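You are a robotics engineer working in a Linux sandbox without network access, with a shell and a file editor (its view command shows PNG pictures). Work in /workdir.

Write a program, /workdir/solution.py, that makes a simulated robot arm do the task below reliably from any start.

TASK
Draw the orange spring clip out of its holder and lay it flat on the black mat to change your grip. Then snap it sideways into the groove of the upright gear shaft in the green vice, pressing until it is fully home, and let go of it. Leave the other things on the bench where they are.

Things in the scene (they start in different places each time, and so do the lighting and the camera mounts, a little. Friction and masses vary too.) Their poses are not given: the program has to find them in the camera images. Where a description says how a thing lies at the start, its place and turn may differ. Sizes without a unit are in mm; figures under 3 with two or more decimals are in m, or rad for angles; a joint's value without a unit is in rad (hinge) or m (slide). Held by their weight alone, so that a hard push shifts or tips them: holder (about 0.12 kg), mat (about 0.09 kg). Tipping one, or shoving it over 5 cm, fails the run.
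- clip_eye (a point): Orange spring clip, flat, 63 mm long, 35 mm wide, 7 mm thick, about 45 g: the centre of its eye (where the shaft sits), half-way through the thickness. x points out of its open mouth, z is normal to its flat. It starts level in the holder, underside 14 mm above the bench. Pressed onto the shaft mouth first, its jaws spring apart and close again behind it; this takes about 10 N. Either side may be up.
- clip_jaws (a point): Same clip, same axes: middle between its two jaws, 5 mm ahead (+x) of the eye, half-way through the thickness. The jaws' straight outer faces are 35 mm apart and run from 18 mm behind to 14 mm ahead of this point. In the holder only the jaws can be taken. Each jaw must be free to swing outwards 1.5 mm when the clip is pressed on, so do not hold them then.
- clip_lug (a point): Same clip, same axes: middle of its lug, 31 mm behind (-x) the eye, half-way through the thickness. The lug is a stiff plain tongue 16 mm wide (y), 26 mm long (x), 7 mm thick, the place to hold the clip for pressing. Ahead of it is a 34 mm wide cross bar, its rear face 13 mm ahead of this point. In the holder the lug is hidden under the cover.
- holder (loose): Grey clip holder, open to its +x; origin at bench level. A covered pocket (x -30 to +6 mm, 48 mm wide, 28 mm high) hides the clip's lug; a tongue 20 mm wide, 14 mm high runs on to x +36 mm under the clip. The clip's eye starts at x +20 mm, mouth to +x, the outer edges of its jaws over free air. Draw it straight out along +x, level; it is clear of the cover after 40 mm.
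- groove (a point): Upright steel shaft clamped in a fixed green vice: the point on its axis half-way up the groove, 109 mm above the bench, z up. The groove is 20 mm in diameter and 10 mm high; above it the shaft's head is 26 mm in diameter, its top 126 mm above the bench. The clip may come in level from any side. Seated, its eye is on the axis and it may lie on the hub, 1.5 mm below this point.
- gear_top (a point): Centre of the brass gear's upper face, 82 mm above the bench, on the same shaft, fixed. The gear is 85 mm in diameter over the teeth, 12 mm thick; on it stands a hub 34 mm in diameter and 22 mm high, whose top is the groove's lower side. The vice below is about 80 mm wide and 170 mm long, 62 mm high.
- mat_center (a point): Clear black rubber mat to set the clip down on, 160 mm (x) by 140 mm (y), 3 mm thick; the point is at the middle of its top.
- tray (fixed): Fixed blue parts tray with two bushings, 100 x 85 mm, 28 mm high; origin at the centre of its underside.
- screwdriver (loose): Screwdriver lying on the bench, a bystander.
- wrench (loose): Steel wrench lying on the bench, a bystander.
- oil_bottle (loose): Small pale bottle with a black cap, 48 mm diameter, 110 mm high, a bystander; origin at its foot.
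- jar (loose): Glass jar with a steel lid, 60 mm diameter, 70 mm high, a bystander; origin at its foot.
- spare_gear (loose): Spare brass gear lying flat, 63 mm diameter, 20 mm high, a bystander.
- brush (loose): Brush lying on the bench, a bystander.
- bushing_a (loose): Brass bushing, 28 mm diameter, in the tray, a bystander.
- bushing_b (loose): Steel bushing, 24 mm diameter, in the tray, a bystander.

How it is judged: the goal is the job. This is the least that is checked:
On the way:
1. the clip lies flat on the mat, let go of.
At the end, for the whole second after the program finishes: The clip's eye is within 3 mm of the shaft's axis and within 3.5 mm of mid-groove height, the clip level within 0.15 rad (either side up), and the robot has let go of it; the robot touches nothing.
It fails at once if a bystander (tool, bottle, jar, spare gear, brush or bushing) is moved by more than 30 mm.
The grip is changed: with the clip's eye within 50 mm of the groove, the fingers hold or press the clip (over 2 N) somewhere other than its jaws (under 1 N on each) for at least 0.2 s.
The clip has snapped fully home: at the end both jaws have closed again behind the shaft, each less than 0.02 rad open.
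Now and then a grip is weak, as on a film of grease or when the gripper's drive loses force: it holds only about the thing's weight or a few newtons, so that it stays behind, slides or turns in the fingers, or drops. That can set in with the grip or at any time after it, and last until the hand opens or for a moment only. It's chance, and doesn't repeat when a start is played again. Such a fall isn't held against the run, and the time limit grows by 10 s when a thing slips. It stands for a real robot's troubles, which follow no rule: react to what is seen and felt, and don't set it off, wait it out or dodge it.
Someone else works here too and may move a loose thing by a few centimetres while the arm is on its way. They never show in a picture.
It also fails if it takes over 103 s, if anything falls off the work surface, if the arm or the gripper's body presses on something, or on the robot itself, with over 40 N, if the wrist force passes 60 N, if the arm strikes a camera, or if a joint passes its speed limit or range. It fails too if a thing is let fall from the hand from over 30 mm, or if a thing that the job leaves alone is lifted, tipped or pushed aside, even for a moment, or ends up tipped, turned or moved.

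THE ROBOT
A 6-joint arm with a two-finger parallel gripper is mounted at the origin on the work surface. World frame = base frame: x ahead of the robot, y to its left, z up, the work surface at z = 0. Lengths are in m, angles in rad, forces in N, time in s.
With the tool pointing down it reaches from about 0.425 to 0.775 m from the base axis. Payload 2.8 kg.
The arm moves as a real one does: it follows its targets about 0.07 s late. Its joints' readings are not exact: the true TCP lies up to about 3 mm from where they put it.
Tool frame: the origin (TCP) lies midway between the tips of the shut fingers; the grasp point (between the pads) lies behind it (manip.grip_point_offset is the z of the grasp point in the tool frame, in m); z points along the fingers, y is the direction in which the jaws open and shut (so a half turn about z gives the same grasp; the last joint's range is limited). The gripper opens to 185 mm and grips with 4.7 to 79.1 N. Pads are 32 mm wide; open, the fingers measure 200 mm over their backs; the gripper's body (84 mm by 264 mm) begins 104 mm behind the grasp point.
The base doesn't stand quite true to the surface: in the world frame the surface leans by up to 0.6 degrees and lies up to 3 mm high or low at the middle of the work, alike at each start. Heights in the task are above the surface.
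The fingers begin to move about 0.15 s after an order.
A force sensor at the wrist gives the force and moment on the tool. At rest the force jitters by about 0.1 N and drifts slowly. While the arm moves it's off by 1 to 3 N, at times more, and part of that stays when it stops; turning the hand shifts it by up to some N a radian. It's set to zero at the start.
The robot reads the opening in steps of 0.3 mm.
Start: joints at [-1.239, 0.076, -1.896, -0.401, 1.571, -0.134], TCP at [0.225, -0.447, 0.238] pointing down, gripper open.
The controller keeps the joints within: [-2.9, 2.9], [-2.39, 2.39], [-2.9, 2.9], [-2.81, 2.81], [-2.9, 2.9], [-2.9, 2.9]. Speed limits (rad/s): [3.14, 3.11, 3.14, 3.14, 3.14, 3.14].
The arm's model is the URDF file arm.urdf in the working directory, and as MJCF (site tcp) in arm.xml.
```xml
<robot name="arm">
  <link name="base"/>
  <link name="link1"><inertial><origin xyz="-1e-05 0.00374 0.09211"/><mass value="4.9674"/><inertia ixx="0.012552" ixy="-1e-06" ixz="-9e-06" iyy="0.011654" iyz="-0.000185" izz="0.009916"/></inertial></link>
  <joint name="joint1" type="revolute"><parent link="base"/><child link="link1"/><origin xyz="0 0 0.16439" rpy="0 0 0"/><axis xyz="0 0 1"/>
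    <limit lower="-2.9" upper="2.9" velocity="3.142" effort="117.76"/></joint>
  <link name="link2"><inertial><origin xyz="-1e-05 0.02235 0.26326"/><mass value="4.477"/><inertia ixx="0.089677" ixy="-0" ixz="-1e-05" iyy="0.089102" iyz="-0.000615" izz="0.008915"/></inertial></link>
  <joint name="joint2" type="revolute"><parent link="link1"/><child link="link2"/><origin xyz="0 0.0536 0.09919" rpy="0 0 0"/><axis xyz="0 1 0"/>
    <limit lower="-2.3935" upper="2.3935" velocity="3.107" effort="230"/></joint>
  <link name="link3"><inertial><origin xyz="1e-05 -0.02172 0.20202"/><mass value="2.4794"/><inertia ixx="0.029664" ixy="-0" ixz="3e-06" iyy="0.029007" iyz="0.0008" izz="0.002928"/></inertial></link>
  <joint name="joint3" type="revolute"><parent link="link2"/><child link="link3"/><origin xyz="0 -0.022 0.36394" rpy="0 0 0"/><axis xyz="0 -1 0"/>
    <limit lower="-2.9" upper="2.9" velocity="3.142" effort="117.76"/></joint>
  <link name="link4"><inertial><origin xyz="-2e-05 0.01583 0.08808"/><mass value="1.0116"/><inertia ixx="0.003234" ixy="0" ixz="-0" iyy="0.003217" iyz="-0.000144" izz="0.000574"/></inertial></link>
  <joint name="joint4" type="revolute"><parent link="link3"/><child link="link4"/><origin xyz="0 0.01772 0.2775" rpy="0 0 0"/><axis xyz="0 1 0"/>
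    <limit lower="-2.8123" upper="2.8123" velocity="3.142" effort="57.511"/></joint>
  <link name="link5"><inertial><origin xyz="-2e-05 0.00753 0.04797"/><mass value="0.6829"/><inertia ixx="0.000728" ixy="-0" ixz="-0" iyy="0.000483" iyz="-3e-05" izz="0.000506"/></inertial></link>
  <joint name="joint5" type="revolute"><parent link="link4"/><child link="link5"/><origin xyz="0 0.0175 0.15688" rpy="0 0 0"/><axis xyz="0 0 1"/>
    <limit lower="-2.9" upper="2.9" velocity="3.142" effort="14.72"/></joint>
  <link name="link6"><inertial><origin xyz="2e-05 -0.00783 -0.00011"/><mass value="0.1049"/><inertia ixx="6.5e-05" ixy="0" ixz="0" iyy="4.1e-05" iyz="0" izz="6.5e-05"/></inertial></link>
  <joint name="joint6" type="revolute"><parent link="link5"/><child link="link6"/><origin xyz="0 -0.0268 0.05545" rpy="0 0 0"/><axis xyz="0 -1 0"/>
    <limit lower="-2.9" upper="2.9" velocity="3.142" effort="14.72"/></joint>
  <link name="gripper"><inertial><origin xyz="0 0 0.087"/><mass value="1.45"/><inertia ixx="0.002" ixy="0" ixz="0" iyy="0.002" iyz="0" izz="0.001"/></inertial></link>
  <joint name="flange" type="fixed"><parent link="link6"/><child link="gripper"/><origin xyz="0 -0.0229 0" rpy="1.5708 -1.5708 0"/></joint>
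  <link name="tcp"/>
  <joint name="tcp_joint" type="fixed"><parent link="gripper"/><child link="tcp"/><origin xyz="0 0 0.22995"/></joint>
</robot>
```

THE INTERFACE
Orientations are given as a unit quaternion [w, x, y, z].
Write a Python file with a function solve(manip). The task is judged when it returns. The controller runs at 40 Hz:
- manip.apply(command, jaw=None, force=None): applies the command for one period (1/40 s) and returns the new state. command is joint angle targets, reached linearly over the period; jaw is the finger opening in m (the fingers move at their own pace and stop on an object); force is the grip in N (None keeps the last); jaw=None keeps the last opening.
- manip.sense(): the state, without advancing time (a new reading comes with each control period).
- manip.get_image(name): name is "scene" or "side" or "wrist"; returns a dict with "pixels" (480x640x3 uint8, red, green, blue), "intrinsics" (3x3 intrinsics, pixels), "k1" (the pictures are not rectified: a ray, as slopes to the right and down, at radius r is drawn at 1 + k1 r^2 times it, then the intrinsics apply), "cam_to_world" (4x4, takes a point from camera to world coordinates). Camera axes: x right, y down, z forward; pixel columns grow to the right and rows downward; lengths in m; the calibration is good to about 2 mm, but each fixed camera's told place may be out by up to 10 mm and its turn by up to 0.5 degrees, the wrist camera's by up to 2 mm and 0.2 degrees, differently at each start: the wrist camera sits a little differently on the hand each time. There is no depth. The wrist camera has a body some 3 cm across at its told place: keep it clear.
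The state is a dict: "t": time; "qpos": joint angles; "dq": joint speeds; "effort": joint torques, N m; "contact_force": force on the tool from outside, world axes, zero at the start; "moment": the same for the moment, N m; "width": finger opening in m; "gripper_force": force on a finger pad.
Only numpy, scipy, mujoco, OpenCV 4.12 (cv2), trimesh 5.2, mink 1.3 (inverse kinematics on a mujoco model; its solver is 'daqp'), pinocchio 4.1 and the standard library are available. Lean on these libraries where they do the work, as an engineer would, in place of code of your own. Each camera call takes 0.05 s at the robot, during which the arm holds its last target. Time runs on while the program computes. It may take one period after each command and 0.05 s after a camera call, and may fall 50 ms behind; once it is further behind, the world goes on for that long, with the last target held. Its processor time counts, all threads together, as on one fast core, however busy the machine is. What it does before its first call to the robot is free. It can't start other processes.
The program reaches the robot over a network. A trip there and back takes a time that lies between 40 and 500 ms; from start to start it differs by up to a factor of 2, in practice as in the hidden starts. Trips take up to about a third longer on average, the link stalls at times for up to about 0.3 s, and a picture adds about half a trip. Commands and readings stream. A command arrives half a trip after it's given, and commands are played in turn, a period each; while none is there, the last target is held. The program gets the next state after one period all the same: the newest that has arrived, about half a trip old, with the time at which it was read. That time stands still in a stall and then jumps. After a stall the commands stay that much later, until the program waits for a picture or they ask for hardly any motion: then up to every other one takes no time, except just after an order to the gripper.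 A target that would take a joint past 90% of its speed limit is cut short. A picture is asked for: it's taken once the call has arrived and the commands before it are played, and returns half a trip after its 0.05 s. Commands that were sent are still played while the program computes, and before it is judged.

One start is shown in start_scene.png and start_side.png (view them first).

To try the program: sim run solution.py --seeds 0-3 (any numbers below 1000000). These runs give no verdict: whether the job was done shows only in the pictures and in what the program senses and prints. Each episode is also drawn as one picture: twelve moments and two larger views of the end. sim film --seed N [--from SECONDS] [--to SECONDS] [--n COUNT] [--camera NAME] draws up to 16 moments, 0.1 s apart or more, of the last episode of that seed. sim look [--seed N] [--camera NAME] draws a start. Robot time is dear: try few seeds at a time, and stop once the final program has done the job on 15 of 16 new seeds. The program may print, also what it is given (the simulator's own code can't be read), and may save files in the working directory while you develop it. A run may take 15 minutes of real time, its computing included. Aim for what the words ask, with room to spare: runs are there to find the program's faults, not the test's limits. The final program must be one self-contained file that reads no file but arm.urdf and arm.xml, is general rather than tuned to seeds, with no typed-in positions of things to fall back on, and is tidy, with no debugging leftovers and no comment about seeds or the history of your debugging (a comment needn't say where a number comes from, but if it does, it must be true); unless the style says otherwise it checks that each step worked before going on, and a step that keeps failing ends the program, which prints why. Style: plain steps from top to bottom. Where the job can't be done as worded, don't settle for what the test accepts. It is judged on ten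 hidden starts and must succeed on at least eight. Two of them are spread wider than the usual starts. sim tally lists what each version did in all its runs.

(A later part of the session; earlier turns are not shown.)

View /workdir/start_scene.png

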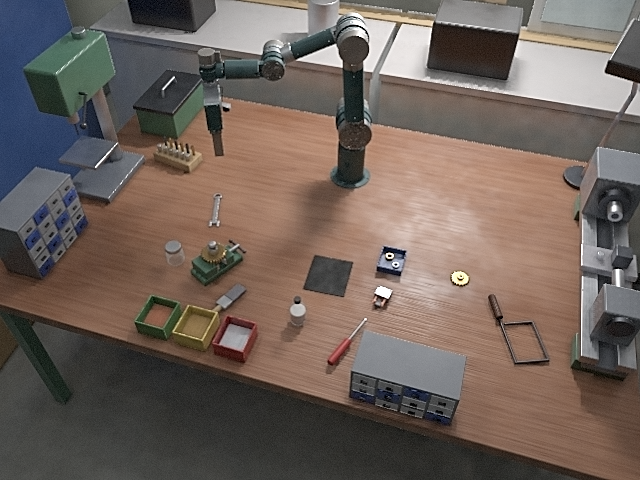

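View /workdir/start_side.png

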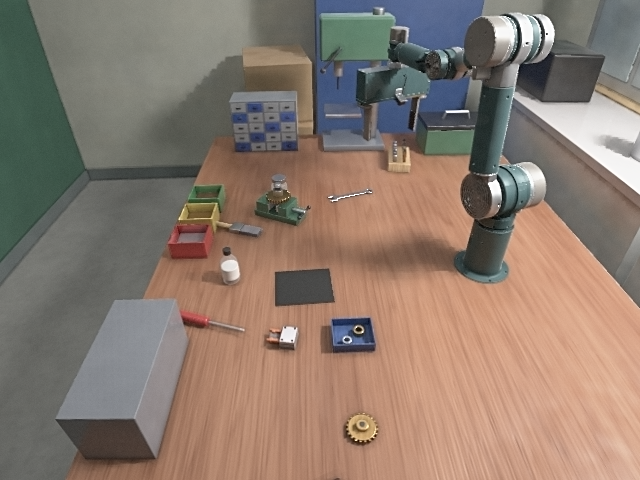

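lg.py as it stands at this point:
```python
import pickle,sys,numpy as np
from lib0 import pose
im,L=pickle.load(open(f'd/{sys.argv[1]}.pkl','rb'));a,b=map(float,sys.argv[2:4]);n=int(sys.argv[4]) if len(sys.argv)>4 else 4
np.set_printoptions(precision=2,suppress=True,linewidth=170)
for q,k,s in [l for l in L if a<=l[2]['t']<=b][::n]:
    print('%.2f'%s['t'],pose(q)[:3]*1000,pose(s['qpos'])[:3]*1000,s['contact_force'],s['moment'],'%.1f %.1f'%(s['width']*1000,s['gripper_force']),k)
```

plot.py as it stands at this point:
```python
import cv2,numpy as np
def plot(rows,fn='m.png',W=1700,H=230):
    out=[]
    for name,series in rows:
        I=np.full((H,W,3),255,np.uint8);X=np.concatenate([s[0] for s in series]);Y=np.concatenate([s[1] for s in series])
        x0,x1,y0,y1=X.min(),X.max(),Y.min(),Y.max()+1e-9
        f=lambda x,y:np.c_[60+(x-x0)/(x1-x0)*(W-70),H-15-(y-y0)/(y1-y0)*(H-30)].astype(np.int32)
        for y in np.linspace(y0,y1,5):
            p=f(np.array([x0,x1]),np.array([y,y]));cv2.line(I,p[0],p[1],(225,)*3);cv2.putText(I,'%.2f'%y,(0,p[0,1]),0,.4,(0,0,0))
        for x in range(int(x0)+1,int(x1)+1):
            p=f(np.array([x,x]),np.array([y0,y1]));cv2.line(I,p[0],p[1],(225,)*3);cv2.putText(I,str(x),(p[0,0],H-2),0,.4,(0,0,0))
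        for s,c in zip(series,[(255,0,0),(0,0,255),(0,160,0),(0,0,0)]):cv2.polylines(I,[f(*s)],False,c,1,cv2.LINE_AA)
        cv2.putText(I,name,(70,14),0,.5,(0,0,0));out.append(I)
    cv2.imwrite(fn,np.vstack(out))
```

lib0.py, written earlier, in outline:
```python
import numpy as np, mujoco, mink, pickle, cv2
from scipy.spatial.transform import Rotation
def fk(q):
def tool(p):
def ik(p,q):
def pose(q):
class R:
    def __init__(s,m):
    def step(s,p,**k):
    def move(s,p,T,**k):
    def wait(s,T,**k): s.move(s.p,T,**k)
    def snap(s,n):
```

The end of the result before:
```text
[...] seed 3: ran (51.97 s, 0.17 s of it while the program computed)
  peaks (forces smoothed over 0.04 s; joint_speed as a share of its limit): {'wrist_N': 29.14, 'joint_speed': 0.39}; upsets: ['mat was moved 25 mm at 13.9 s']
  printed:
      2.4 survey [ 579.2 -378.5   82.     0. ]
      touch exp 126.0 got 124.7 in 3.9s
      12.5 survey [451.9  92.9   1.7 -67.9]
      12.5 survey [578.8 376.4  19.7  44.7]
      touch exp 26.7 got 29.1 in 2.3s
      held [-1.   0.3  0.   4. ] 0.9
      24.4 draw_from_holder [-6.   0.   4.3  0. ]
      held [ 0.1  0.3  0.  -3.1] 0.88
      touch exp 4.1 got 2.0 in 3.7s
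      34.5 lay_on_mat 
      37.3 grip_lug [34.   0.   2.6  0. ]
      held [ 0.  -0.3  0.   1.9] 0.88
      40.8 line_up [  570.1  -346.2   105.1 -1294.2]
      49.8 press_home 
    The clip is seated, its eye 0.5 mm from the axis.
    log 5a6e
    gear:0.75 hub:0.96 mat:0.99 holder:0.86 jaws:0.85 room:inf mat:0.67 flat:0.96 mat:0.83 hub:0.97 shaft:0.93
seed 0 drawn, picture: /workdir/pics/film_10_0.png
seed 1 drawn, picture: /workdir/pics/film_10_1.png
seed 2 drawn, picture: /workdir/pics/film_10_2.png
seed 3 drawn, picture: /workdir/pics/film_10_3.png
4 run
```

```bash
cd /workdir; python lg.py 3ddd 35.5 49 6; cat > pl.py <<'E'
from plot import *;import pickle,sys
from lib0 import pose
R=[]
for a in sys.argv[1:]:
    f,t0,t1=a.split(':');L=[l for l in pickle.load(open(f'd/{f}.pkl','rb'))[1] if float(t0)<l[2]['t']<float(t1)]
    t=np.array([l[2]['t'] for l in L]);P=np.array([pose(l[2]['qpos']) for l in L]);F=np.array([l[2]['contact_force'] for l in L]);y=np.median(P[:,3]);u=np.array([np.cos(y),np.sin(y),0]);v=np.array([-u[1],u[0],0])
    C=np.array([pose(l[0]) for l in L])
    R.append((f+' force ahead(b) left(r) up(g)',[(t,F@u),(t,F@v),(t,F[:,2])]))
    R.append(('err left(r) z(g) ahead/10(b)',[(t,(P-C[0])[:,:3]@u*100),(t,np.clip((P-C)[:,:3]@v*1e3,-3,3)),(t,np.clip((P-C)[:,2]*1e3,-3,3))]))
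plot(R,H=190)
E
python pl.py 0978:39.5:48 3ddd:60.3:69 8c85:42.7:52.5 5a6e:40.8:49
```

View /workdir/m.png

```text
35.65 [ 562.5  -205.14  105.84] [ 562.64 -205.48  106.02] [-0.12  0.03 -0.47] [ 0.02 -0.01 -0.  ] 15.0 55.0 {}
35.80 [ 563.11 -206.41  105.84] [ 562.7  -205.36  106.02] [-0.16  0.16 -0.34] [0.01 0.   0.  ] 15.0 55.0 {}
35.93 [ 564.95 -210.25  105.84] [ 562.69 -205.36  106.01] [-0.12  0.11 -0.33] [ 0.01  0.01 -0.  ] 15.0 55.0 {}
36.10 [ 566.8  -214.09  105.84] [ 562.7  -205.36  106.02] [-0.16  0.16 -0.29] [ 0.01 -0.    0.  ] 15.0 55.0 {}
36.25 [ 567.41 -215.37  105.84] [ 562.81 -205.86  105.6 ] [-0.64  0.66 -0.52] [ 0.04  0.02 -0.01] 15.0 55.0 {}
36.39 [ 567.46 -215.46  105.84] [ 564.81 -209.4   105.83] [ 0.58 -0.72 -0.02] [0.02 0.   0.01] 15.0 55.0 {}
36.55 [ 567.71 -215.91  105.84] [ 566.96 -214.13  105.82] [ 0.19  0.28 -0.87] [-0.01 -0.02  0.01] 15.0 55.0 {}
36.68 [ 568.33 -217.07  105.84] [ 567.43 -215.45  105.74] [ 0.15 -0.03 -0.35] [ 0.   -0.01 -0.  ] 15.0 55.0 {}
36.85 [ 568.96 -218.22  105.84] [ 567.36 -215.43  105.67] [ 0.22  0.18 -0.49] [ 0.01 -0.    0.  ] 15.0 55.0 {}
36.98 [ 569.28 -218.8   105.84] [ 567.67 -215.71  105.85] [-0.19  0.21 -0.11] [ 0.01 -0.    0.  ] 15.0 55.0 {}
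37.14 [ 569.81 -219.78  105.84] [ 568.54 -217.24  105.94] [ 0.16  0.19 -0.5 ] [ 0.01 -0.    0.01] 15.0 55.0 {}
37.27 [ 570.44 -220.94  105.84] [ 568.99 -218.22  105.83] [-0.07  0.2  -0.29] [ 0.    0.01 -0.  ] 15.0 55.0 {}
37.44 [ 570.94 -221.86  105.84] [ 569.31 -218.86  105.81] [ 0.08  0.35 -0.38] [0.02 0.   0.01] 15.0 55.0 {}
37.57 [ 571.45 -222.81  105.84] [ 569.8  -219.72  105.82] [-0.24  0.6  -0.3 ] [ 0.06  0.14 -0.02] 15.0 55.0 {}
37.75 [ 571.86 -223.55  105.84] [ 570.27 -220.62  105.36] [-1.56  3.22 -0.64] [ 0.75  0.48 -0.01] 15.0 55.0 {}
37.90 [ 572.31 -224.39  105.84] [ 570.78 -221.4   105.37] [-2.19  3.8  -0.37] [ 0.89  0.57 -0.02] 15.0 55.0 {}
38.04 [ 572.8  -225.28  105.84] [ 571.37 -222.42  105.57] [-2.58  4.05 -0.6 ] [ 0.95  0.61 -0.02] 15.0 55.0 {}
38.20 [ 573.42 -226.43  105.84] [ 571.92 -223.47  105.73] [-1.99  4.07 -0.56] [ 0.97  0.64 -0.02] 15.0 55.0 {}
38.34 [ 573.85 -227.21  105.84] [ 572.28 -224.17  105.68] [-3.23  5.5   0.4 ] [ 1.38  0.91 -0.03] 15.0 55.0 {}
38.50 [ 573.98 -227.46  105.84] [ 572.63 -224.31  105.3 ] [-5.89  8.66  1.86] [ 2.1   1.58 -0.09] 15.0 55.0 {}
38.62 [ 574.15 -227.77  105.84] [ 572.77 -224.54  104.68] [-6.5  10.18  0.08] [ 2.58  1.83 -0.1 ] 15.0 55.0 {}
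38.79 [ 574.21 -227.87  105.84] [ 572.93 -224.5   104.08] [-8.58 12.17  1.94] [ 3.02  2.25 -0.14] 15.0 55.0 {}
38.94 [ 574.26 -227.98  105.84] [ 573.07 -224.57  104.  ] [-8.44 10.98  0.53] [ 2.71  2.14 -0.09] 15.0 55.0 {}
39.10 [ 574.34 -228.12  105.84] [ 573.15 -224.77  103.86] [-8.57 12.46  1.22] [ 3.06  2.25 -0.09] 15.0 55.0 {}
39.23 [ 574.4  -228.22  105.84] [ 573.17 -224.77  103.83] [-8.91 12.86  1.22] [ 3.16  2.31 -0.1 ] 15.0 55.0 {}
39.40 [ 574.46 -228.33  105.84] [ 573.18 -224.77  103.78] [-9.44 13.52  1.66] [ 3.31  2.41 -0.11] 15.0 55.0 {}
39.55 [ 574.51 -228.43  105.84] [ 573.28 -224.73  103.75] [-9.84 13.78  2.06] [ 3.37  2.54 -0.12] 15.0 55.0 {}
39.70 [ 574.57 -228.54  105.84] [ 573.32 -224.86  103.7 ] [-8.11 13.67 -0.68] [ 3.18  2.16 -0.12] 15.0 55.0 {}
39.85 [ 574.63 -228.64  105.84] [ 573.32 -224.82  103.57] [-9.75 14.01  1.34] [ 3.45  2.52 -0.16] 15.0 55.0 {}
39.99 [ 574.68 -228.75  105.84] [ 573.32 -224.81  103.52] [-9.85 13.94  1.76] [ 3.45  2.52 -0.16] 15.0 55.0 {}
40.15 [ 574.74 -228.86  105.84] [ 573.37 -224.81  103.52] [-10.47  14.91   1.96] [ 3.67  2.68 -0.17] 15.0 55.0 {}
40.30 [ 574.8  -228.96  105.84] [ 573.45 -224.77  103.49] [-10.87  15.09   2.1 ] [ 3.72  2.78 -0.18] 15.0 55.1 {}
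40.45 [ 574.86 -229.07  105.84] [ 573.5  -224.9   103.47] [-7.73  7.73 -1.35] [ 2.14  2.01 -0.09] 15.0 55.0 {}
40.58 [ 574.91 -229.17  105.84] [ 573.52 -225.29  103.4 ] [-10.06  14.35   0.62] [ 3.67  2.63 -0.16] 15.0 55.0 {}
40.75 [ 574.97 -229.28  105.84] [ 573.62 -225.38  103.45] [-9.32 12.47  1.1 ] [ 3.2   2.46 -0.13] 15.0 55.0 {}
40.89 [ 575.03 -229.38  105.84] [ 573.74 -225.41  103.52] [-10.46  14.5    1.23] [ 3.62  2.65 -0.13] 15.0 55.0 {}
41.04 [ 575.09 -229.49  105.84] [ 573.75 -225.52  103.5 ] [-8.59 11.7  -0.88] [ 2.9   2.23 -0.09] 15.0 55.0 {}
41.20 [ 575.14 -229.59  105.84] [ 573.77 -225.54  103.39] [-9.96 14.11  1.85] [ 3.69  2.71 -0.16] 15.0 55.0 {}
41.35 [ 575.2  -229.7   105.84] [ 573.91 -225.69  103.5 ] [-9.59 15.43  1.75] [ 3.66  2.54 -0.16] 15.0 55.0 {}
41.48 [ 575.26 -229.8   105.84] [ 573.96 -225.89  103.55] [-8.87 11.5   0.29] [ 2.94  2.24 -0.08] 15.0 55.0 {}
41.65 [ 575.32 -229.91  105.84] [ 574.03 -226.1   103.44] [-9.26 12.7  -0.29] [ 3.16  2.39 -0.1 ] 15.0 55.0 {}
41.79 [ 575.37 -230.02  105.84] [ 574.03 -226.11  103.4 ] [-9.33 12.69  0.23] [ 3.17  2.4  -0.09] 15.0 55.0 {}
41.94 [ 575.43 -230.12  105.84] [ 574.05 -226.1   103.36] [-9.57 13.36  0.36] [ 3.29  2.48 -0.1 ] 15.0 55.0 {}
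42.09 [ 575.49 -230.23  105.84] [ 574.07 -226.1   103.31] [-10.03  13.98   0.76] [ 3.46  2.58 -0.11] 15.0 55.0 {}
42.25 [ 575.54 -230.33  105.84] [ 574.1  -226.09  103.27] [-10.41  14.6    1.13] [ 3.63  2.68 -0.1 ] 15.0 55.0 {}
42.39 [ 575.6  -230.44  105.84] [ 574.12 -226.08  103.22] [-10.63  15.03   1.22] [ 3.73  2.74 -0.12] 15.0 55.0 {}
42.55 [ 575.66 -230.54  105.84] [ 574.18 -226.2   103.15] [-10.09  14.67   0.35] [ 3.66  2.62 -0.18] 15.0 55.0 {}
42.70 [ 575.72 -230.65  105.84] [ 574.24 -226.21  103.12] [-10.7   15.54   0.84] [ 3.88  2.77 -0.2 ] 15.0 55.1 {}
42.85 [ 575.77 -230.75  105.84] [ 574.21 -226.25  103.06] [-10.    13.66  -0.47] [ 3.47  2.57 -0.13] 15.0 55.0 {}
42.99 [ 575.83 -230.86  105.84] [ 574.18 -226.39  102.9 ] [-10.59  14.54  -0.4 ] [ 3.71  2.7  -0.07] 15.0 55.0 {}
43.15 [ 575.89 -230.96  105.84] [ 574.24 -226.45  102.9 ] [-10.46  14.46  -0.24] [ 3.64  2.62 -0.12] 15.0 55.0 {}
43.30 [ 575.95 -231.07  105.84] [ 574.28 -226.45  102.87] [-10.74  15.3    0.1 ] [ 3.82  2.73 -0.13] 15.0 55.0 {}
43.45 [ 576.   -231.18  105.84] [ 574.3  -226.45  102.83] [-11.19  15.86   0.26] [ 3.97  2.82 -0.14] 15.0 55.0 {}
43.57 [ 576.06 -231.28  105.84] [ 574.32 -226.44  102.8 ] [-11.5   16.23   0.64] [ 4.09  2.89 -0.13] 15.0 55.0 {}
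43.73 [ 576.12 -231.39  105.84] [ 574.4  -226.4   102.76] [-11.79  16.46   0.88] [ 4.14  2.99 -0.15] 15.0 55.0 {}
43.90 [ 573.64 -226.82  105.84] [ 574.45 -226.37  102.72] [-12.15  16.72   1.13] [ 4.24  3.08 -0.16] 15.0 55.0 {}
44.05 [ 573.29 -226.16  105.84] [ 574.52 -226.35  102.71] [-12.59  17.24   1.61] [ 4.33  3.16 -0.17] 15.0 55.1 {}
44.20 [ 571.58 -222.82  105.84] [ 574.58 -226.64  102.72] [-11.45  15.68   0.67] [ 3.96  2.97 -0.11] 15.0 55.0 {}
44.35 [ 568.61 -217.04  105.84] [ 572.96 -225.93  102.35] [-6.89 13.28  0.56] [ 3.15  1.72 -0.06] 15.0 55.0 {}
44.49 [ 565.44 -210.87  105.84] [ 572.4  -225.66  102.52] [-4.69 10.53 -0.11] [2.66 1.2  0.04] 15.0 55.0 {}
44.65 [ 563.24 -206.57  105.84] [ 571.37 -224.08  103.98] [ 0.64  1.49 -1.31] [ 0.44 -0.07  0.06] 15.0 55.0 {}
44.80 [ 562.51 -205.16  105.84] [ 568.03 -218.35  105.38] [ 0.71 -0.56 -0.13] [-0.02  0.01  0.  ] 15.0 55.0 {}
44.95 [ 562.5  -205.13  108.22] [ 564.65 -210.9   105.77] [ 0.34 -0.18 -0.81] [0.03 0.01 0.  ] 15.0 55.0 {}
45.10 [ 562.5  -205.13  115.04] [ 562.97 -206.39  105.92] [-0.36  0.24 -0.37] [0.03 0.01 0.  ] 15.0 55.0 {}
45.25 [ 561.49 -203.29  115.1 ] [ 562.55 -205.12  105.87] [ 0.02 -0.05 -0.29] [ 0.02  0.   -0.  ] 15.0 55.0 {}
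45.38 [ 554.41 -190.28  115.1 ] [ 562.45 -205.06  107.3 ] [ 0.78 -0.36  0.19] [-0.03 -0.08  0.  ] 15.0 55.0 {}
45.55 [ 540.75 -165.18  115.1 ] [ 561.78 -204.86  114.78] [ 0.67 -0.55  0.52] [-0.   -0.02  0.01] 15.0 55.0 {}
45.70 [ 525.09 -136.41  115.1 ] [ 561.88 -202.51  116.69] [ 0.52 -1.39 -0.21] [-0.08 -0.07 -0.01] 15.0 55.0 {}
45.85 [ 513.29 -114.72  115.1 ] [ 553.75 -188.5   115.57] [ 0.19 -1.31 -0.74] [-0.1  -0.05 -0.01] 15.0 55.0 {}
45.99 [ 508.65 -106.2   115.1 ] [ 540.19 -163.78  115.45] [ 1.26 -2.1   0.63] [-0.02 -0.02 -0.  ] 15.0 55.0 {}
46.13 [ 508.41 -105.77  115.1 ] [ 525.21 -136.18  115.61] [ 0.95  2.01 -0.59] [0.06 0.02 0.  ] 15.0 55.0 {}
46.87 [ 508.41 -105.78  112.93] [ 508.95 -105.62  115.81] [ 0.3  -0.07 -0.36] [ 0.   -0.    0.01] 15.0 55.0 {}
47.02 [ 508.4  -105.91   98.07] [ 508.64 -105.5   115.54] [-0.02  0.07 -0.3 ] [0.01 0.   0.01] 15.0 55.0 {}
47.16 [ 508.38 -106.13   70.94] [ 508.53 -105.47  115.46] [ 0.19 -0.08 -0.34] [ 0.01 -0.    0.01] 15.0 55.0 {}
47.31 [ 508.36 -106.36   42.71] [ 509.87 -105.93  113.82] [0.19 0.31 1.44] [ 0.01 -0.   -0.  ] 15.0 55.0 {}
47.47 [ 508.35 -106.5    25.37] [ 510.08 -106.01   96.53] [0.52 0.43 2.1 ] [ 0.01 -0.01  0.  ] 15.0 55.0 {}
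47.62 [ 508.34 -106.53   21.79] [ 509.34 -105.76   67.39] [ 0.28 -0.23  0.3 ] [ 0.01 -0.    0.  ] 15.0 55.0 {}
47.75 [ 508.34 -106.53   20.96] [ 508.08 -105.33   41.17] [-0.12  0.74  0.1 ] [ 0.01 -0.    0.01] 15.0 55.0 {}
47.92 [ 508.34 -106.53   17.11] [ 507.16 -105.     22.38] [-0.19  0.41 -1.67] [0.01 0.   0.  ] 15.0 55.0 {}
48.06 [ 508.34 -106.53   11.32] [ 508.02 -105.64   21.14] [ 0.56 -0.17  0.14] [ 0.01 -0.    0.  ] 15.0 55.0 {}
48.20 [ 508.34 -106.53    6.55] [ 508.9  -106.41   21.8 ] [ 1.03  0.41 -0.05] [ 0.01 -0.    0.  ] 15.0 55.0 {}
48.34 [ 508.34 -106.53    4.83] [ 509.61 -106.91   18.81] [ 0.27 -0.53 -0.06] [-0.   -0.01  0.  ] 15.0 55.0 {}
48.49 [ 508.34 -106.53    4.71] [ 508.49 -106.64   11.48] [-0.77  0.22  0.58] [-0.01 -0.02  0.01] 15.0 55.0 {}
48.66 [ 508.34 -106.53    9.95] [ 509.44 -106.89    7.16] [-4.68  5.21 14.72] [ 0.68  0.84 -0.05] 15.0 55.0 {}
48.80 [ 508.34 -106.53   12.16] [ 509.82 -107.04    6.14] [-3.84  4.46 13.97] [ 0.52  0.67 -0.03] 15.0 55.0 {}
48.97 [ 508.34 -106.53   13.32] [ 509.88 -107.06    6.18] [-4.81  4.96 14.01] [ 0.67  0.9  -0.05] 15.0 55.0 {}
```

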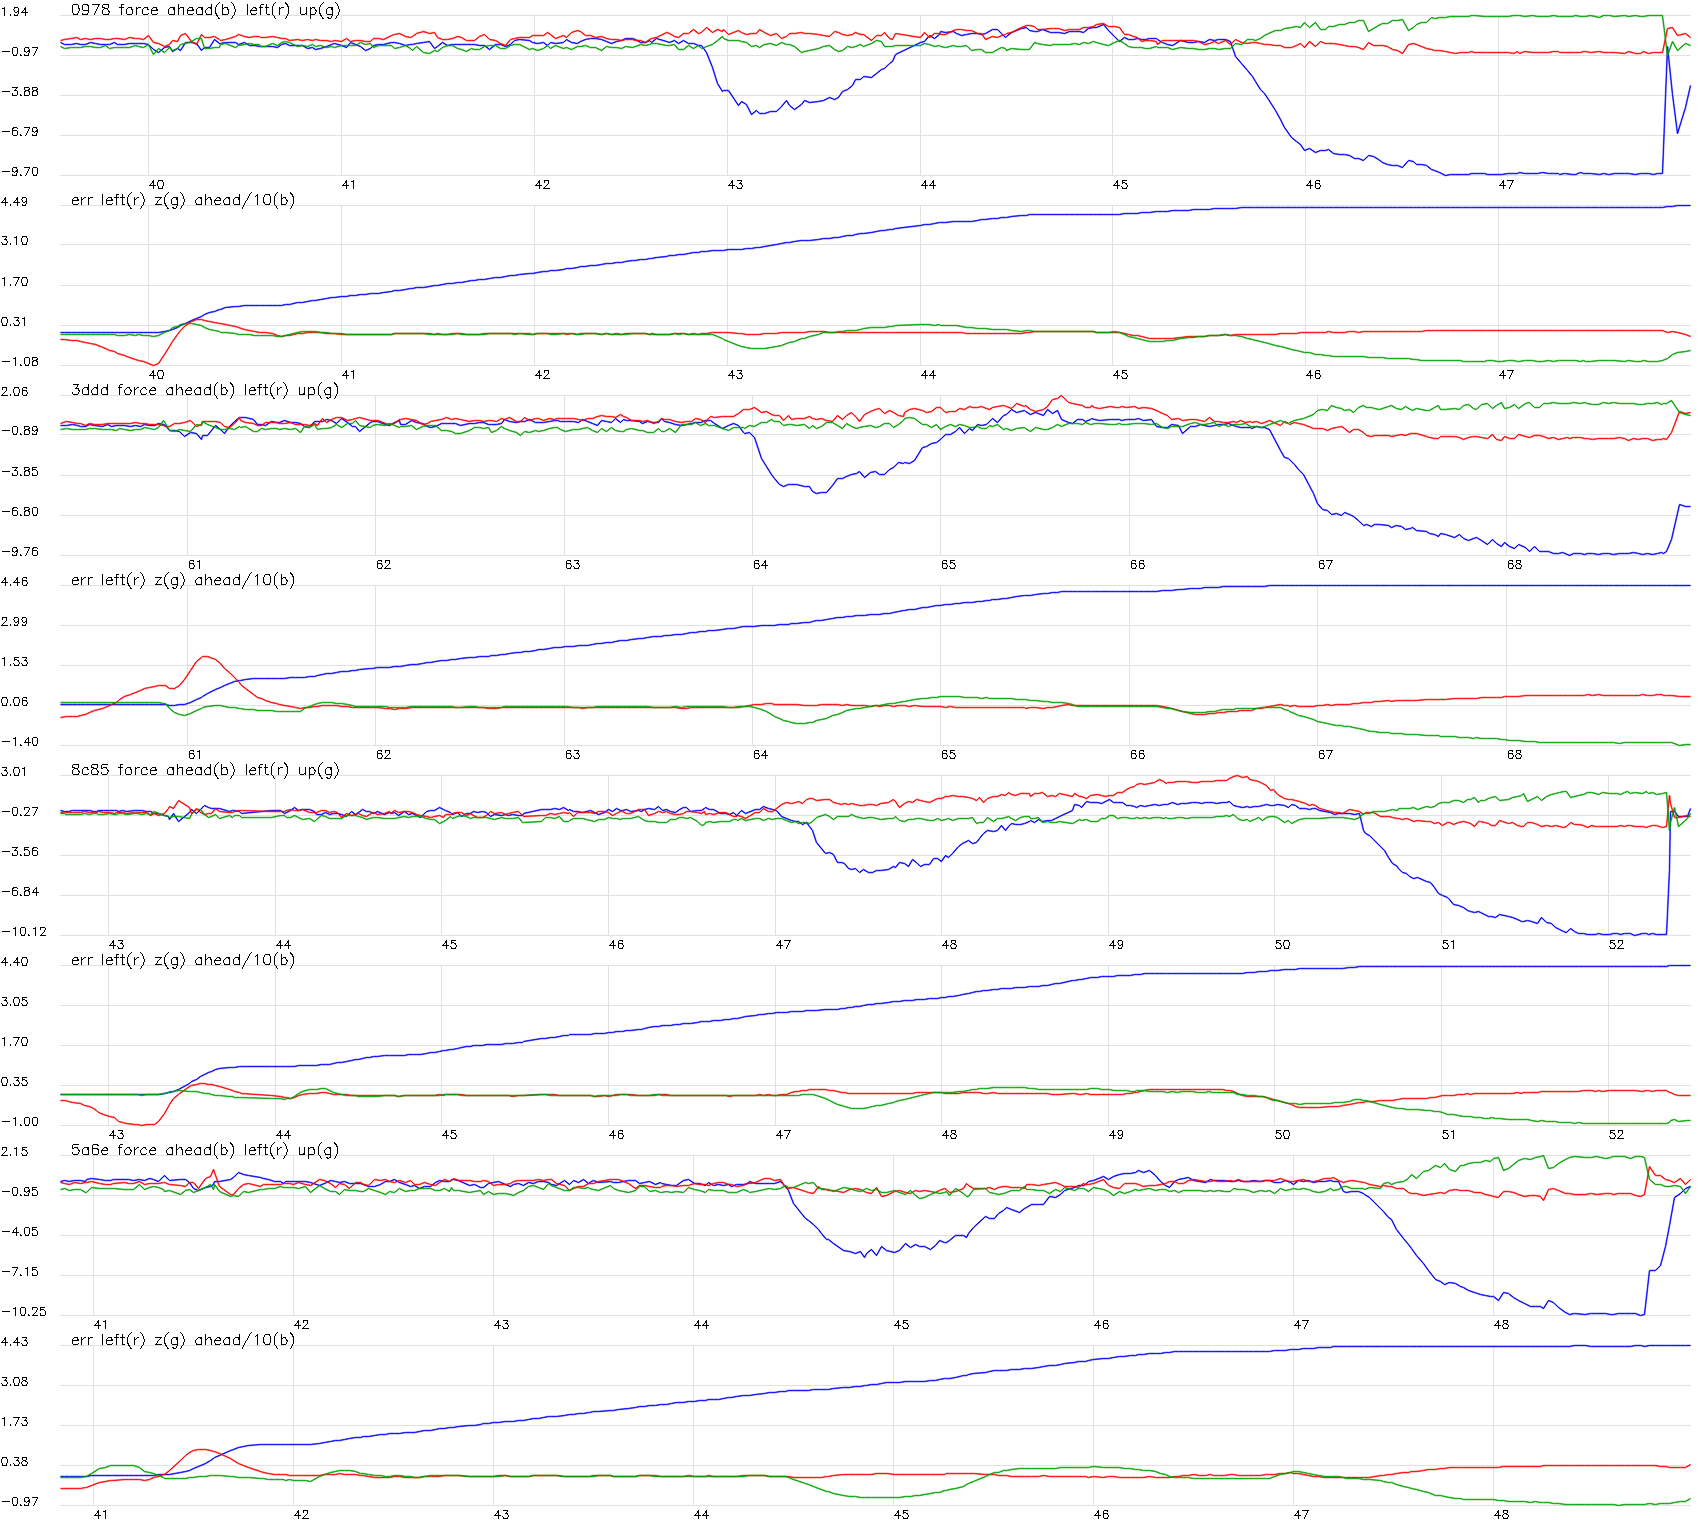

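```bash
cd /workdir; python lg.py 3ddd 31 34.2 3;echo; python lg.py 3ddd 56 59 4; python -c "
import cv2,numpy as np,pickle
a=pickle.load(open('d/3ddd.pkl','rb'))[0];print(list(a))
I=[a[k] for k in a if k.split('_')[1] in ('36','35','47','46','60')];print(len(I))
cv2.imwrite('m.png',cv2.resize(np.hstack([i['pixels'][140:325,220:360,::-1] for i in I]),None,fx=4.5,fy=4.5,interpolation=cv2.INTER_CUBIC))"
```

View /workdir/m.png

```text
31.01 [ 505.78 -102.98   13.72] [ 505.42 -102.28   26.92] [ 0.33 -0.04  0.  ] [ 0.   -0.01  0.  ] 26.2 0.0 {}
31.09 [ 505.78 -102.98   10.33] [ 505.52 -102.5    26.87] [0.35 0.27 0.02] [0.01 0.01 0.01] 26.2 0.0 {}
31.17 [ 505.78 -102.98    7.39] [ 506.17 -102.85   26.01] [0.12 0.22 0.62] [-0.    0.    0.01] 25.9 0.0 {}
31.24 [ 505.78 -102.98    5.14] [ 506.56 -103.21   23.62] [0.04 0.43 0.83] [-0.01 -0.    0.  ] 25.9 0.0 {}
31.32 [ 505.78 -102.98    3.72] [ 506.97 -103.43   20.36] [0.03 0.3  0.36] [ 0. -0.  0.] 25.9 0.0 {}
31.38 [ 505.78 -102.98    3.1 ] [ 507.32 -103.58   17.59] [0.41 0.14 1.45] [-0.   -0.03  0.  ] 25.9 0.0 {}
31.46 [ 505.78 -102.98    2.99] [ 506.95 -103.48   13.12] [0.04 0.08 0.59] [-0.01 -0.01  0.  ] 25.9 0.0 {}
31.53 [ 505.88 -103.16    2.99] [ 506.29 -103.27    9.27] [ 0.41  0.53 -0.54] [ 0.01 -0.01  0.  ] 25.9 0.0 {}
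31.60 [ 506.39 -104.02    2.99] [ 505.9  -103.15    6.48] [ 0.07  0.28 -0.5 ] [-0.   -0.01  0.  ] 25.9 0.0 {}
31.68 [ 507.19 -105.37    2.99] [ 505.71 -103.08    4.31] [ 0.23  0.15 -0.64] [-0.   -0.01  0.  ] 25.9 0.0 {}
31.76 [ 507.92 -106.62    2.99] [ 505.67 -103.07    3.05] [0.13 0.23 0.05] [ 0.01 -0.    0.01] 25.9 0.0 {}
31.84 [ 508.29 -107.23    2.99] [ 505.75 -103.09    2.85] [-0.03  0.2   0.16] [ 0. -0. -0.] 25.9 0.0 {}
31.92 [ 508.32 -107.29    2.99] [ 505.8  -103.11    2.89] [0.   0.31 0.12] [ 0.01  0.   -0.01] 25.9 0.0 {}
31.98 [ 508.32 -107.29    2.99] [ 505.77 -103.33    2.89] [-0.03  0.55  0.02] [ 0.02 -0.01  0.  ] 25.9 0.0 {}
32.07 [ 508.32 -107.29    2.99] [ 505.57 -104.13    2.84] [0.26 0.35 0.07] [ 0.01 -0.02  0.  ] 25.9 0.0 {}
32.11 [ 508.32 -107.29    2.99] [ 505.63 -104.76    2.75] [-0.14  0.35  0.15] [ 0.01  0.   -0.  ] 25.9 0.0 {}
32.20 [ 508.32 -107.29    2.99] [ 506.67 -106.4     2.68] [-0.11 -0.13 -0.04] [-0.01 -0.01 -0.  ] 25.9 0.0 {}
32.29 [ 508.32 -107.29    2.99] [ 507.74 -107.34    2.9 ] [ 0.14 -0.01  0.25] [0.01 0.01 0.01] 25.9 0.1 {}
32.37 [ 508.32 -107.29    2.99] [ 507.88 -107.41    2.9 ] [-0.18  0.35  0.16] [ 0.03  0.06 -0.  ] 25.9 0.1 {}
32.44 [ 508.32 -107.29    2.99] [ 507.9  -107.42    2.89] [-0.37  0.44  0.32] [0.04 0.09 0.  ] 25.9 0.2 {}
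32.51 [ 508.32 -107.29    2.99] [ 507.97 -107.44    2.9 ] [-0.21  0.28  0.33] [ 0.03  0.07 -0.  ] 25.9 0.1 {}
32.59 [ 508.32 -107.29    2.99] [ 508.09 -107.48    2.95] [-0.23  0.27 -0.12] [0.03 0.04 0.  ] 25.9 0.1 {}
32.66 [ 508.32 -107.29    2.99] [ 508.15 -107.49    2.97] [-0.18  0.21  0.13] [0.03 0.04 0.  ] 25.9 0.1 {}
32.74 [ 508.32 -107.29    2.99] [ 508.19 -107.52    2.98] [-0.19  0.18  0.1 ] [ 0.04  0.03 -0.  ] 25.9 0.1 {}
32.82 [ 508.32 -107.29    2.99] [ 508.23 -107.53    3.01] [-0.16  0.38  0.14] [ 0.03  0.04 -0.  ] 25.9 0.1 {}
32.88 [ 508.32 -107.29    2.99] [ 508.26 -107.53    3.02] [-0.12  0.45  0.35] [ 0.06  0.01 -0.  ] 19.7 0.1 {}
32.96 [ 508.32 -107.29    2.99] [ 508.28 -107.54    3.03] [-0.11  0.13 -0.2 ] [-0.   -0.    0.01] 15.3 55.0 {}
33.02 [ 508.32 -107.29    2.99] [ 508.29 -107.54    3.03] [ 0.02  0.21 -0.2 ] [ 0.01 -0.01  0.  ] 15.3 55.0 {}
33.12 [ 508.32 -107.29    2.99] [ 508.29 -107.54    3.03] [-0.1   0.2  -0.15] [0.01 0.   0.  ] 15.3 55.0 {}
33.16 [ 508.32 -107.29    3.52] [ 508.28 -107.55    3.03] [-0.05  0.17 -0.17] [ 0.01 -0.    0.  ] 15.3 55.0 {}
33.27 [ 508.32 -107.29    6.64] [ 508.28 -107.55    3.04] [-0.    0.11 -0.23] [ 0.01 -0.01  0.  ] 15.3 55.0 {}
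33.33 [ 508.32 -107.29   13.64] [ 508.29 -107.55    3.04] [-0.01  0.18 -0.11] [ 0.01  0.   -0.01] 15.3 55.0 {}
33.40 [ 508.32 -107.29   24.58] [ 508.28 -107.55    3.04] [-0.14  0.16 -0.11] [ 0.01 -0.   -0.01] 15.3 55.0 {}
33.49 [ 508.32 -107.29   38.64] [ 508.29 -107.55    3.04] [-0.07  0.17 -0.15] [ 0.01 -0.    0.  ] 15.3 55.0 {}
33.55 [ 508.32 -107.29   54.42] [ 508.26 -107.53    3.01] [0.55 0.11 1.49] [-0.07 -0.22  0.  ] 15.3 55.0 {}
33.63 [ 508.32 -107.29   70.19] [ 508.14 -107.51    3.  ] [ 2.43 -0.81  3.53] [-0.18 -0.52  0.01] 15.3 55.0 {}
33.72 [ 508.32 -107.29   84.26] [ 505.84 -106.7     4.76] [ 0.04  0.67 -1.9 ] [ 0.01 -0.    0.  ] 15.3 55.0 {}
33.79 [ 508.32 -107.29   95.19] [ 504.99 -106.39   12.32] [ 0.47  0.04 -2.21] [0.01 0.01 0.01] 15.3 55.0 {}
33.87 [ 508.32 -107.29  102.19] [ 505.22 -106.48   24.64] [ 0.36  0.57 -1.05] [ 0.02 -0.01  0.  ] 15.3 55.0 {}
33.93 [ 508.32 -107.29  105.32] [ 505.66 -106.63   38.21] [-0.73 -0.94 -0.44] [-0.   -0.02  0.01] 15.3 55.0 {}
34.02 [ 508.32 -107.29  105.84] [ 506.34 -106.87   56.81] [ 0.13 -1.17 -0.8 ] [ 0.01 -0.01  0.  ] 15.3 55.0 {}
34.08 [ 508.56 -107.71  105.84] [ 506.98 -107.09   71.42] [-0.35  0.2  -0.88] [ 0.01 -0.    0.01] 15.3 55.0 {}
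34.17 [ 509.98 -110.29  105.84] [ 507.76 -107.37   87.27] [-0.01 -0.58 -0.45] [ 0.02  0.   -0.01] 15.3 55.0 {}

56.01 [ 525.98 -117.49    2.99] [ 525.92 -117.27   10.94] [-0.1   0.05  0.31] [ 0.   -0.01  0.  ] 25.9 0.0 {}
56.11 [ 526.8  -118.73    2.99] [ 525.57 -117.14    6.38] [ 0.68 -0.01  0.04] [-0.   -0.01  0.01] 25.9 0.0 {}
56.23 [ 527.96 -120.49    2.99] [ 525.56 -117.13    3.39] [ 0.51 -0.17  0.35] [-0.01 -0.01  0.  ] 25.9 0.0 {}
56.30 [ 528.59 -121.43    2.99] [ 525.66 -117.17    2.76] [-0.04  0.14  0.06] [ 0.01 -0.01  0.01] 25.9 0.0 {}
56.41 [ 528.63 -121.49    2.99] [ 525.8  -117.23    2.78] [0.17 0.35 0.33] [ 0.   -0.01 -0.  ] 25.9 0.0 {}
56.52 [ 528.63 -121.49    2.99] [ 525.77 -117.21    2.71] [0.09 0.02 0.44] [-0.   -0.02  0.  ] 25.9 0.0 {}
56.62 [ 528.63 -121.49    2.99] [ 526.7  -117.64    2.52] [-0.06 -0.12 -0.05] [0.02 0.01 0.01] 25.9 0.0 {}
56.70 [ 528.63 -121.49    2.99] [ 527.97 -118.77    2.71] [ 0.48  0.42 -0.15] [-0.01 -0.03  0.01] 25.9 0.0 {}
56.81 [ 528.63 -121.49    2.99] [ 528.69 -119.97    2.95] [0.29 0.21 0.49] [-0.01 -0.01  0.  ] 25.9 0.0 {}
56.92 [ 528.63 -121.49    2.99] [ 528.54 -120.57    2.9 ] [0.01 0.28 0.58] [-0. -0.  0.] 25.9 0.0 {}
56.99 [ 528.63 -121.49    2.99] [ 528.54 -120.85    2.91] [-0.08  0.09  0.34] [ 0.   -0.   -0.01] 25.9 0.0 {}
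57.12 [ 528.63 -121.49    2.99] [ 528.59 -121.23    2.96] [0.1  0.2  0.33] [-0.   -0.01 -0.  ] 25.9 0.0 {}
57.22 [ 528.63 -121.49    2.99] [ 528.62 -121.36    2.99] [0.12 0.51 0.04] [-0.01 -0.01  0.  ] 25.9 0.0 {}
57.32 [ 528.63 -121.49    2.99] [ 528.62 -121.42    2.98] [0.15 0.44 0.01] [ 0.01 -0.01  0.01] 25.9 0.0 {}
57.42 [ 528.63 -121.49    2.99] [ 528.63 -121.44    2.99] [0.19 0.42 0.14] [ 0.   -0.01 -0.  ] 25.9 0.0 {}
57.52 [ 528.63 -121.49    2.99] [ 528.64 -121.46    3.  ] [0.11 0.48 0.1 ] [ 0.   -0.01  0.  ] 25.9 0.0 {}
57.62 [ 528.63 -121.49    2.99] [ 528.63 -121.45    3.  ] [0.05 0.35 0.24] [ 0.   -0.    0.01] 23.1 0.0 {}
57.72 [ 528.63 -121.49    2.99] [ 528.65 -121.45    3.  ] [0.31 0.55 0.2 ] [ 0.04 -0.05  0.01] 15.3 55.0 {}
57.83 [ 528.63 -121.49    2.99] [ 528.65 -121.45    3.  ] [0.26 0.59 0.17] [ 0.02 -0.04  0.01] 15.3 55.0 {}
57.92 [ 528.63 -121.49    3.16] [ 528.64 -121.45    2.99] [0.29 0.62 0.19] [ 0.02 -0.04  0.01] 15.3 55.0 {}
58.01 [ 528.63 -121.49    6.64] [ 528.64 -121.46    3.  ] [0.28 0.54 0.1 ] [ 0.02 -0.04  0.02] 15.3 55.0 {}
58.12 [ 528.63 -121.49   16.87] [ 528.64 -121.45    2.99] [0.27 0.55 0.18] [ 0.02 -0.04  0.01] 15.3 55.0 {}
58.21 [ 528.63 -121.49   33.67] [ 528.65 -121.44    3.  ] [0.32 0.54 0.04] [ 0.02 -0.04  0.01] 15.3 55.0 {}
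58.29 [ 528.63 -121.49   54.4 ] [ 528.64 -121.45    2.99] [0.25 0.5  0.16] [ 0.02 -0.04  0.02] 15.3 55.0 {}
58.42 [ 528.63 -121.49   75.12] [ 527.77 -121.15    3.09] [ 1.23  0.18 -0.79] [-0.05 -0.11  0.01] 15.3 55.0 {}
58.49 [ 528.63 -121.49   91.93] [ 525.81 -120.43    6.57] [-1.3   0.01 -2.  ] [0.02 0.02 0.  ] 15.3 55.0 {}
58.62 [ 528.63 -121.49  102.15] [ 525.98 -120.49   23.64] [ 0.9  -1.16 -0.91] [ 0.01 -0.01  0.01] 15.3 55.0 {}
58.73 [ 528.63 -121.49  105.64] [ 526.34 -120.62   45.46] [ 1.89 -0.81  0.75] [ 0.01 -0.01 -0.01] 15.3 55.0 {}
58.83 [ 528.69 -121.65  105.8 ] [ 527.31 -120.96   67.9 ] [ 1.23  1.06 -1.22] [ 0.02 -0.01  0.  ] 15.3 55.0 {}
58.92 [ 530.03 -124.98  105.8 ] [ 528.24 -121.3    87.32] [0.4  1.07 0.75] [ 0.02 -0.01  0.01] 15.3 55.0 {}
['0_2', '1_4', '2_11', '3_16', '4_22', '5_24', '6_30', '7_36', '8_47', '9_51', '10_53', '11_60', '12_71']
3
```

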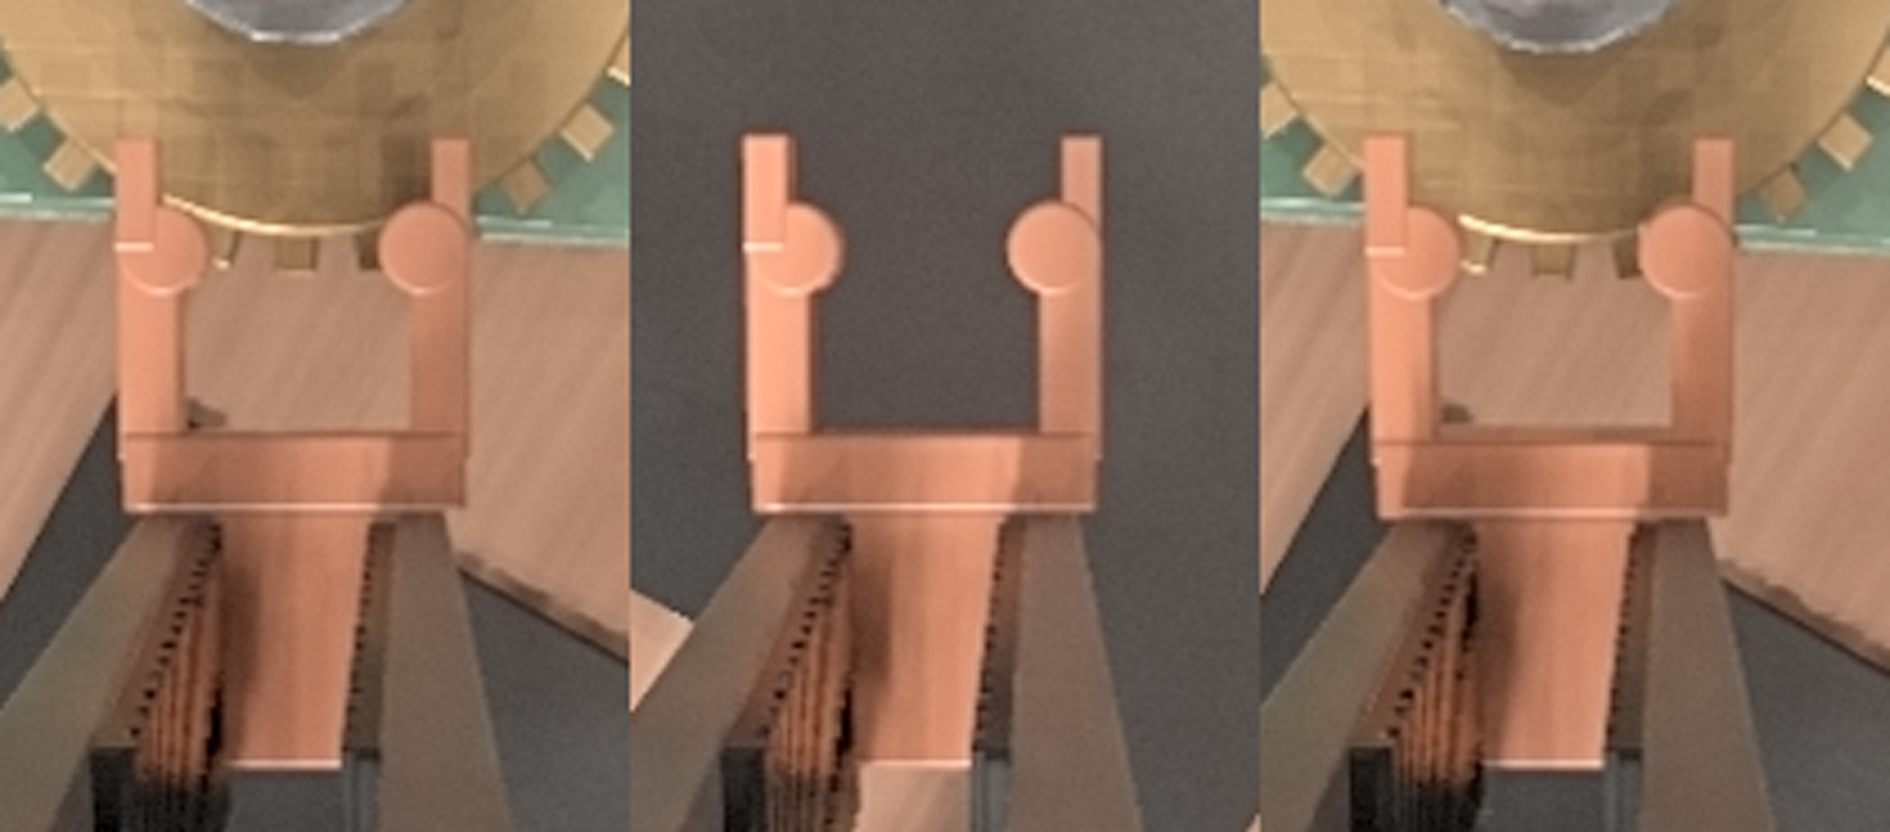

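```bash
cd /workdir; python lg.py 3ddd 34.1 35.7 2; sim tally; sim film --seed 1 --from 32.5 --to 35.5 --n 16 --camera wrist
```

```text
34.12 [ 508.86 -108.26  105.84] [ 507.31 -107.2    78.21] [-0.73  0.16 -0.58] [ 0.01 -0.01  0.01] 15.3 55.0 {}
34.17 [ 509.98 -110.29  105.84] [ 507.76 -107.37   87.27] [-0.01 -0.58 -0.45] [ 0.02  0.   -0.01] 15.3 55.0 {}
34.20 [ 511.91 -113.78  105.84] [ 508.03 -107.46   92.42] [-0.48 -0.49  0.26] [ 0.01 -0.01  0.  ] 15.3 55.0 {}
34.27 [ 514.71 -118.82  105.84] [ 508.43 -107.6   100.18] [-0.7  0.1  0.8] [ 0.01 -0.   -0.  ] 15.3 55.0 {}
34.31 [ 518.32 -125.35  105.84] [ 508.56 -107.64  103.23] [-0.35 -0.28  0.7 ] [ 0.01 -0.01  0.  ] 15.3 55.0 {}
34.36 [ 522.65 -133.16  105.84] [ 508.54 -107.63  105.14] [ 0.19 -0.49  0.81] [ 0.   -0.01 -0.  ] 15.3 55.0 {}
34.42 [ 527.52 -141.97  105.84] [ 508.21 -107.52  105.39] [ 0.03  0.08 -0.49] [ 0.02 -0.01 -0.  ] 15.3 55.0 {}
34.47 [ 532.74 -151.39  105.84] [ 507.92 -107.42  105.16] [ 0.03 -0.09 -0.36] [ 0.01 -0.   -0.  ] 15.3 55.0 {}
34.52 [ 538.08 -161.03  105.84] [ 507.94 -107.44  105.17] [ 0.12  0.7  -0.69] [0.08 0.03 0.  ] 15.3 55.0 {}
34.56 [ 543.3  -170.45  105.84] [ 508.57 -108.13  105.67] [-0.01  1.3  -0.12] [0.11 0.05 0.  ] 15.3 55.0 {}
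34.61 [ 548.17 -179.26  105.84] [ 510.24 -110.42  106.38] [-0.78  1.36  0.09] [0.13 0.05 0.  ] 15.3 55.0 {}
34.67 [ 552.5  -187.07  105.84] [ 513.24 -115.26  106.8 ] [-1.08  0.68 -0.24] [0.13 0.06 0.01] 15.3 55.0 {}
34.71 [ 556.11 -193.6   105.84] [ 516.03 -120.14  106.85] [-0.91 -0.11 -0.66] [0.11 0.05 0.  ] 15.3 55.0 {}
34.77 [ 558.9  -198.64  105.84] [ 520.67 -128.55  106.73] [-1.16 -0.98 -0.48] [0.08 0.04 0.  ] 15.8 17.3 {}
34.82 [ 560.84 -202.13  105.84] [ 525.28 -136.98  106.63] [-0.7   0.43 -0.35] [0.04 0.01 0.  ] 15.8 5.4 {}
34.84 [ 561.96 -204.16  105.84] [ 527.74 -141.52  106.57] [-1.11 -0.51 -1.18] [ 0.09  0.01 -0.  ] 15.0 55.0 {}
34.90 [ 562.42 -205.    105.84] [ 533.86 -152.68  106.51] [ 0.74 -1.89 -1.24] [0.02 0.01 0.  ] 15.0 55.0 {}
34.95 [ 562.5  -205.13  105.84] [ 539.24 -162.47  106.48] [ 0.04 -0.65 -0.57] [-0.   -0.01  0.01] 15.0 55.0 {}
35.02 [ 562.5  -205.13  105.84] [ 546.17 -175.07  106.47] [-0.87 -2.3  -0.39] [-0.04 -0.02 -0.  ] 15.0 55.0 {}
35.05 [ 562.5  -205.13  105.84] [ 549.37 -180.88  106.47] [ 1.58 -1.35 -0.97] [-0.06 -0.02 -0.  ] 15.0 55.0 {}
35.67 [ 562.52 -205.17  105.84] [ 562.64 -205.48  106.02] [-0.12  0.11 -0.4 ] [ 0.    0.   -0.01] 15.0 55.0 {}
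version 1, probe.py: 1 runs, on seeds 0; peak wrist force 2 N, highest fall 0 mm, largest shift of a thing to be left alone 0 mm
version 2, probe.py: 1 runs, on seeds 0; peak wrist force 24 N, highest fall 0 mm, largest shift of a thing to be left alone 0 mm
version 3, dev.py: 2 runs, on seeds 1-2; peak wrist force 33 N, highest fall 1 mm, largest shift of a thing to be left alone 245 mm
version 4, dev.py: 2 runs, on seeds 1-2; peak wrist force 20 N, highest fall 0 mm, largest shift of a thing to be left alone 1 mm
version 5, dev.py: 4 runs, on seeds 0-3; peak wrist force 29 N, highest fall 88 mm, largest shift of a thing to be left alone 7 mm
The program as it stands hasn't run.
picture: /workdir/pics/part_2_1.png
```

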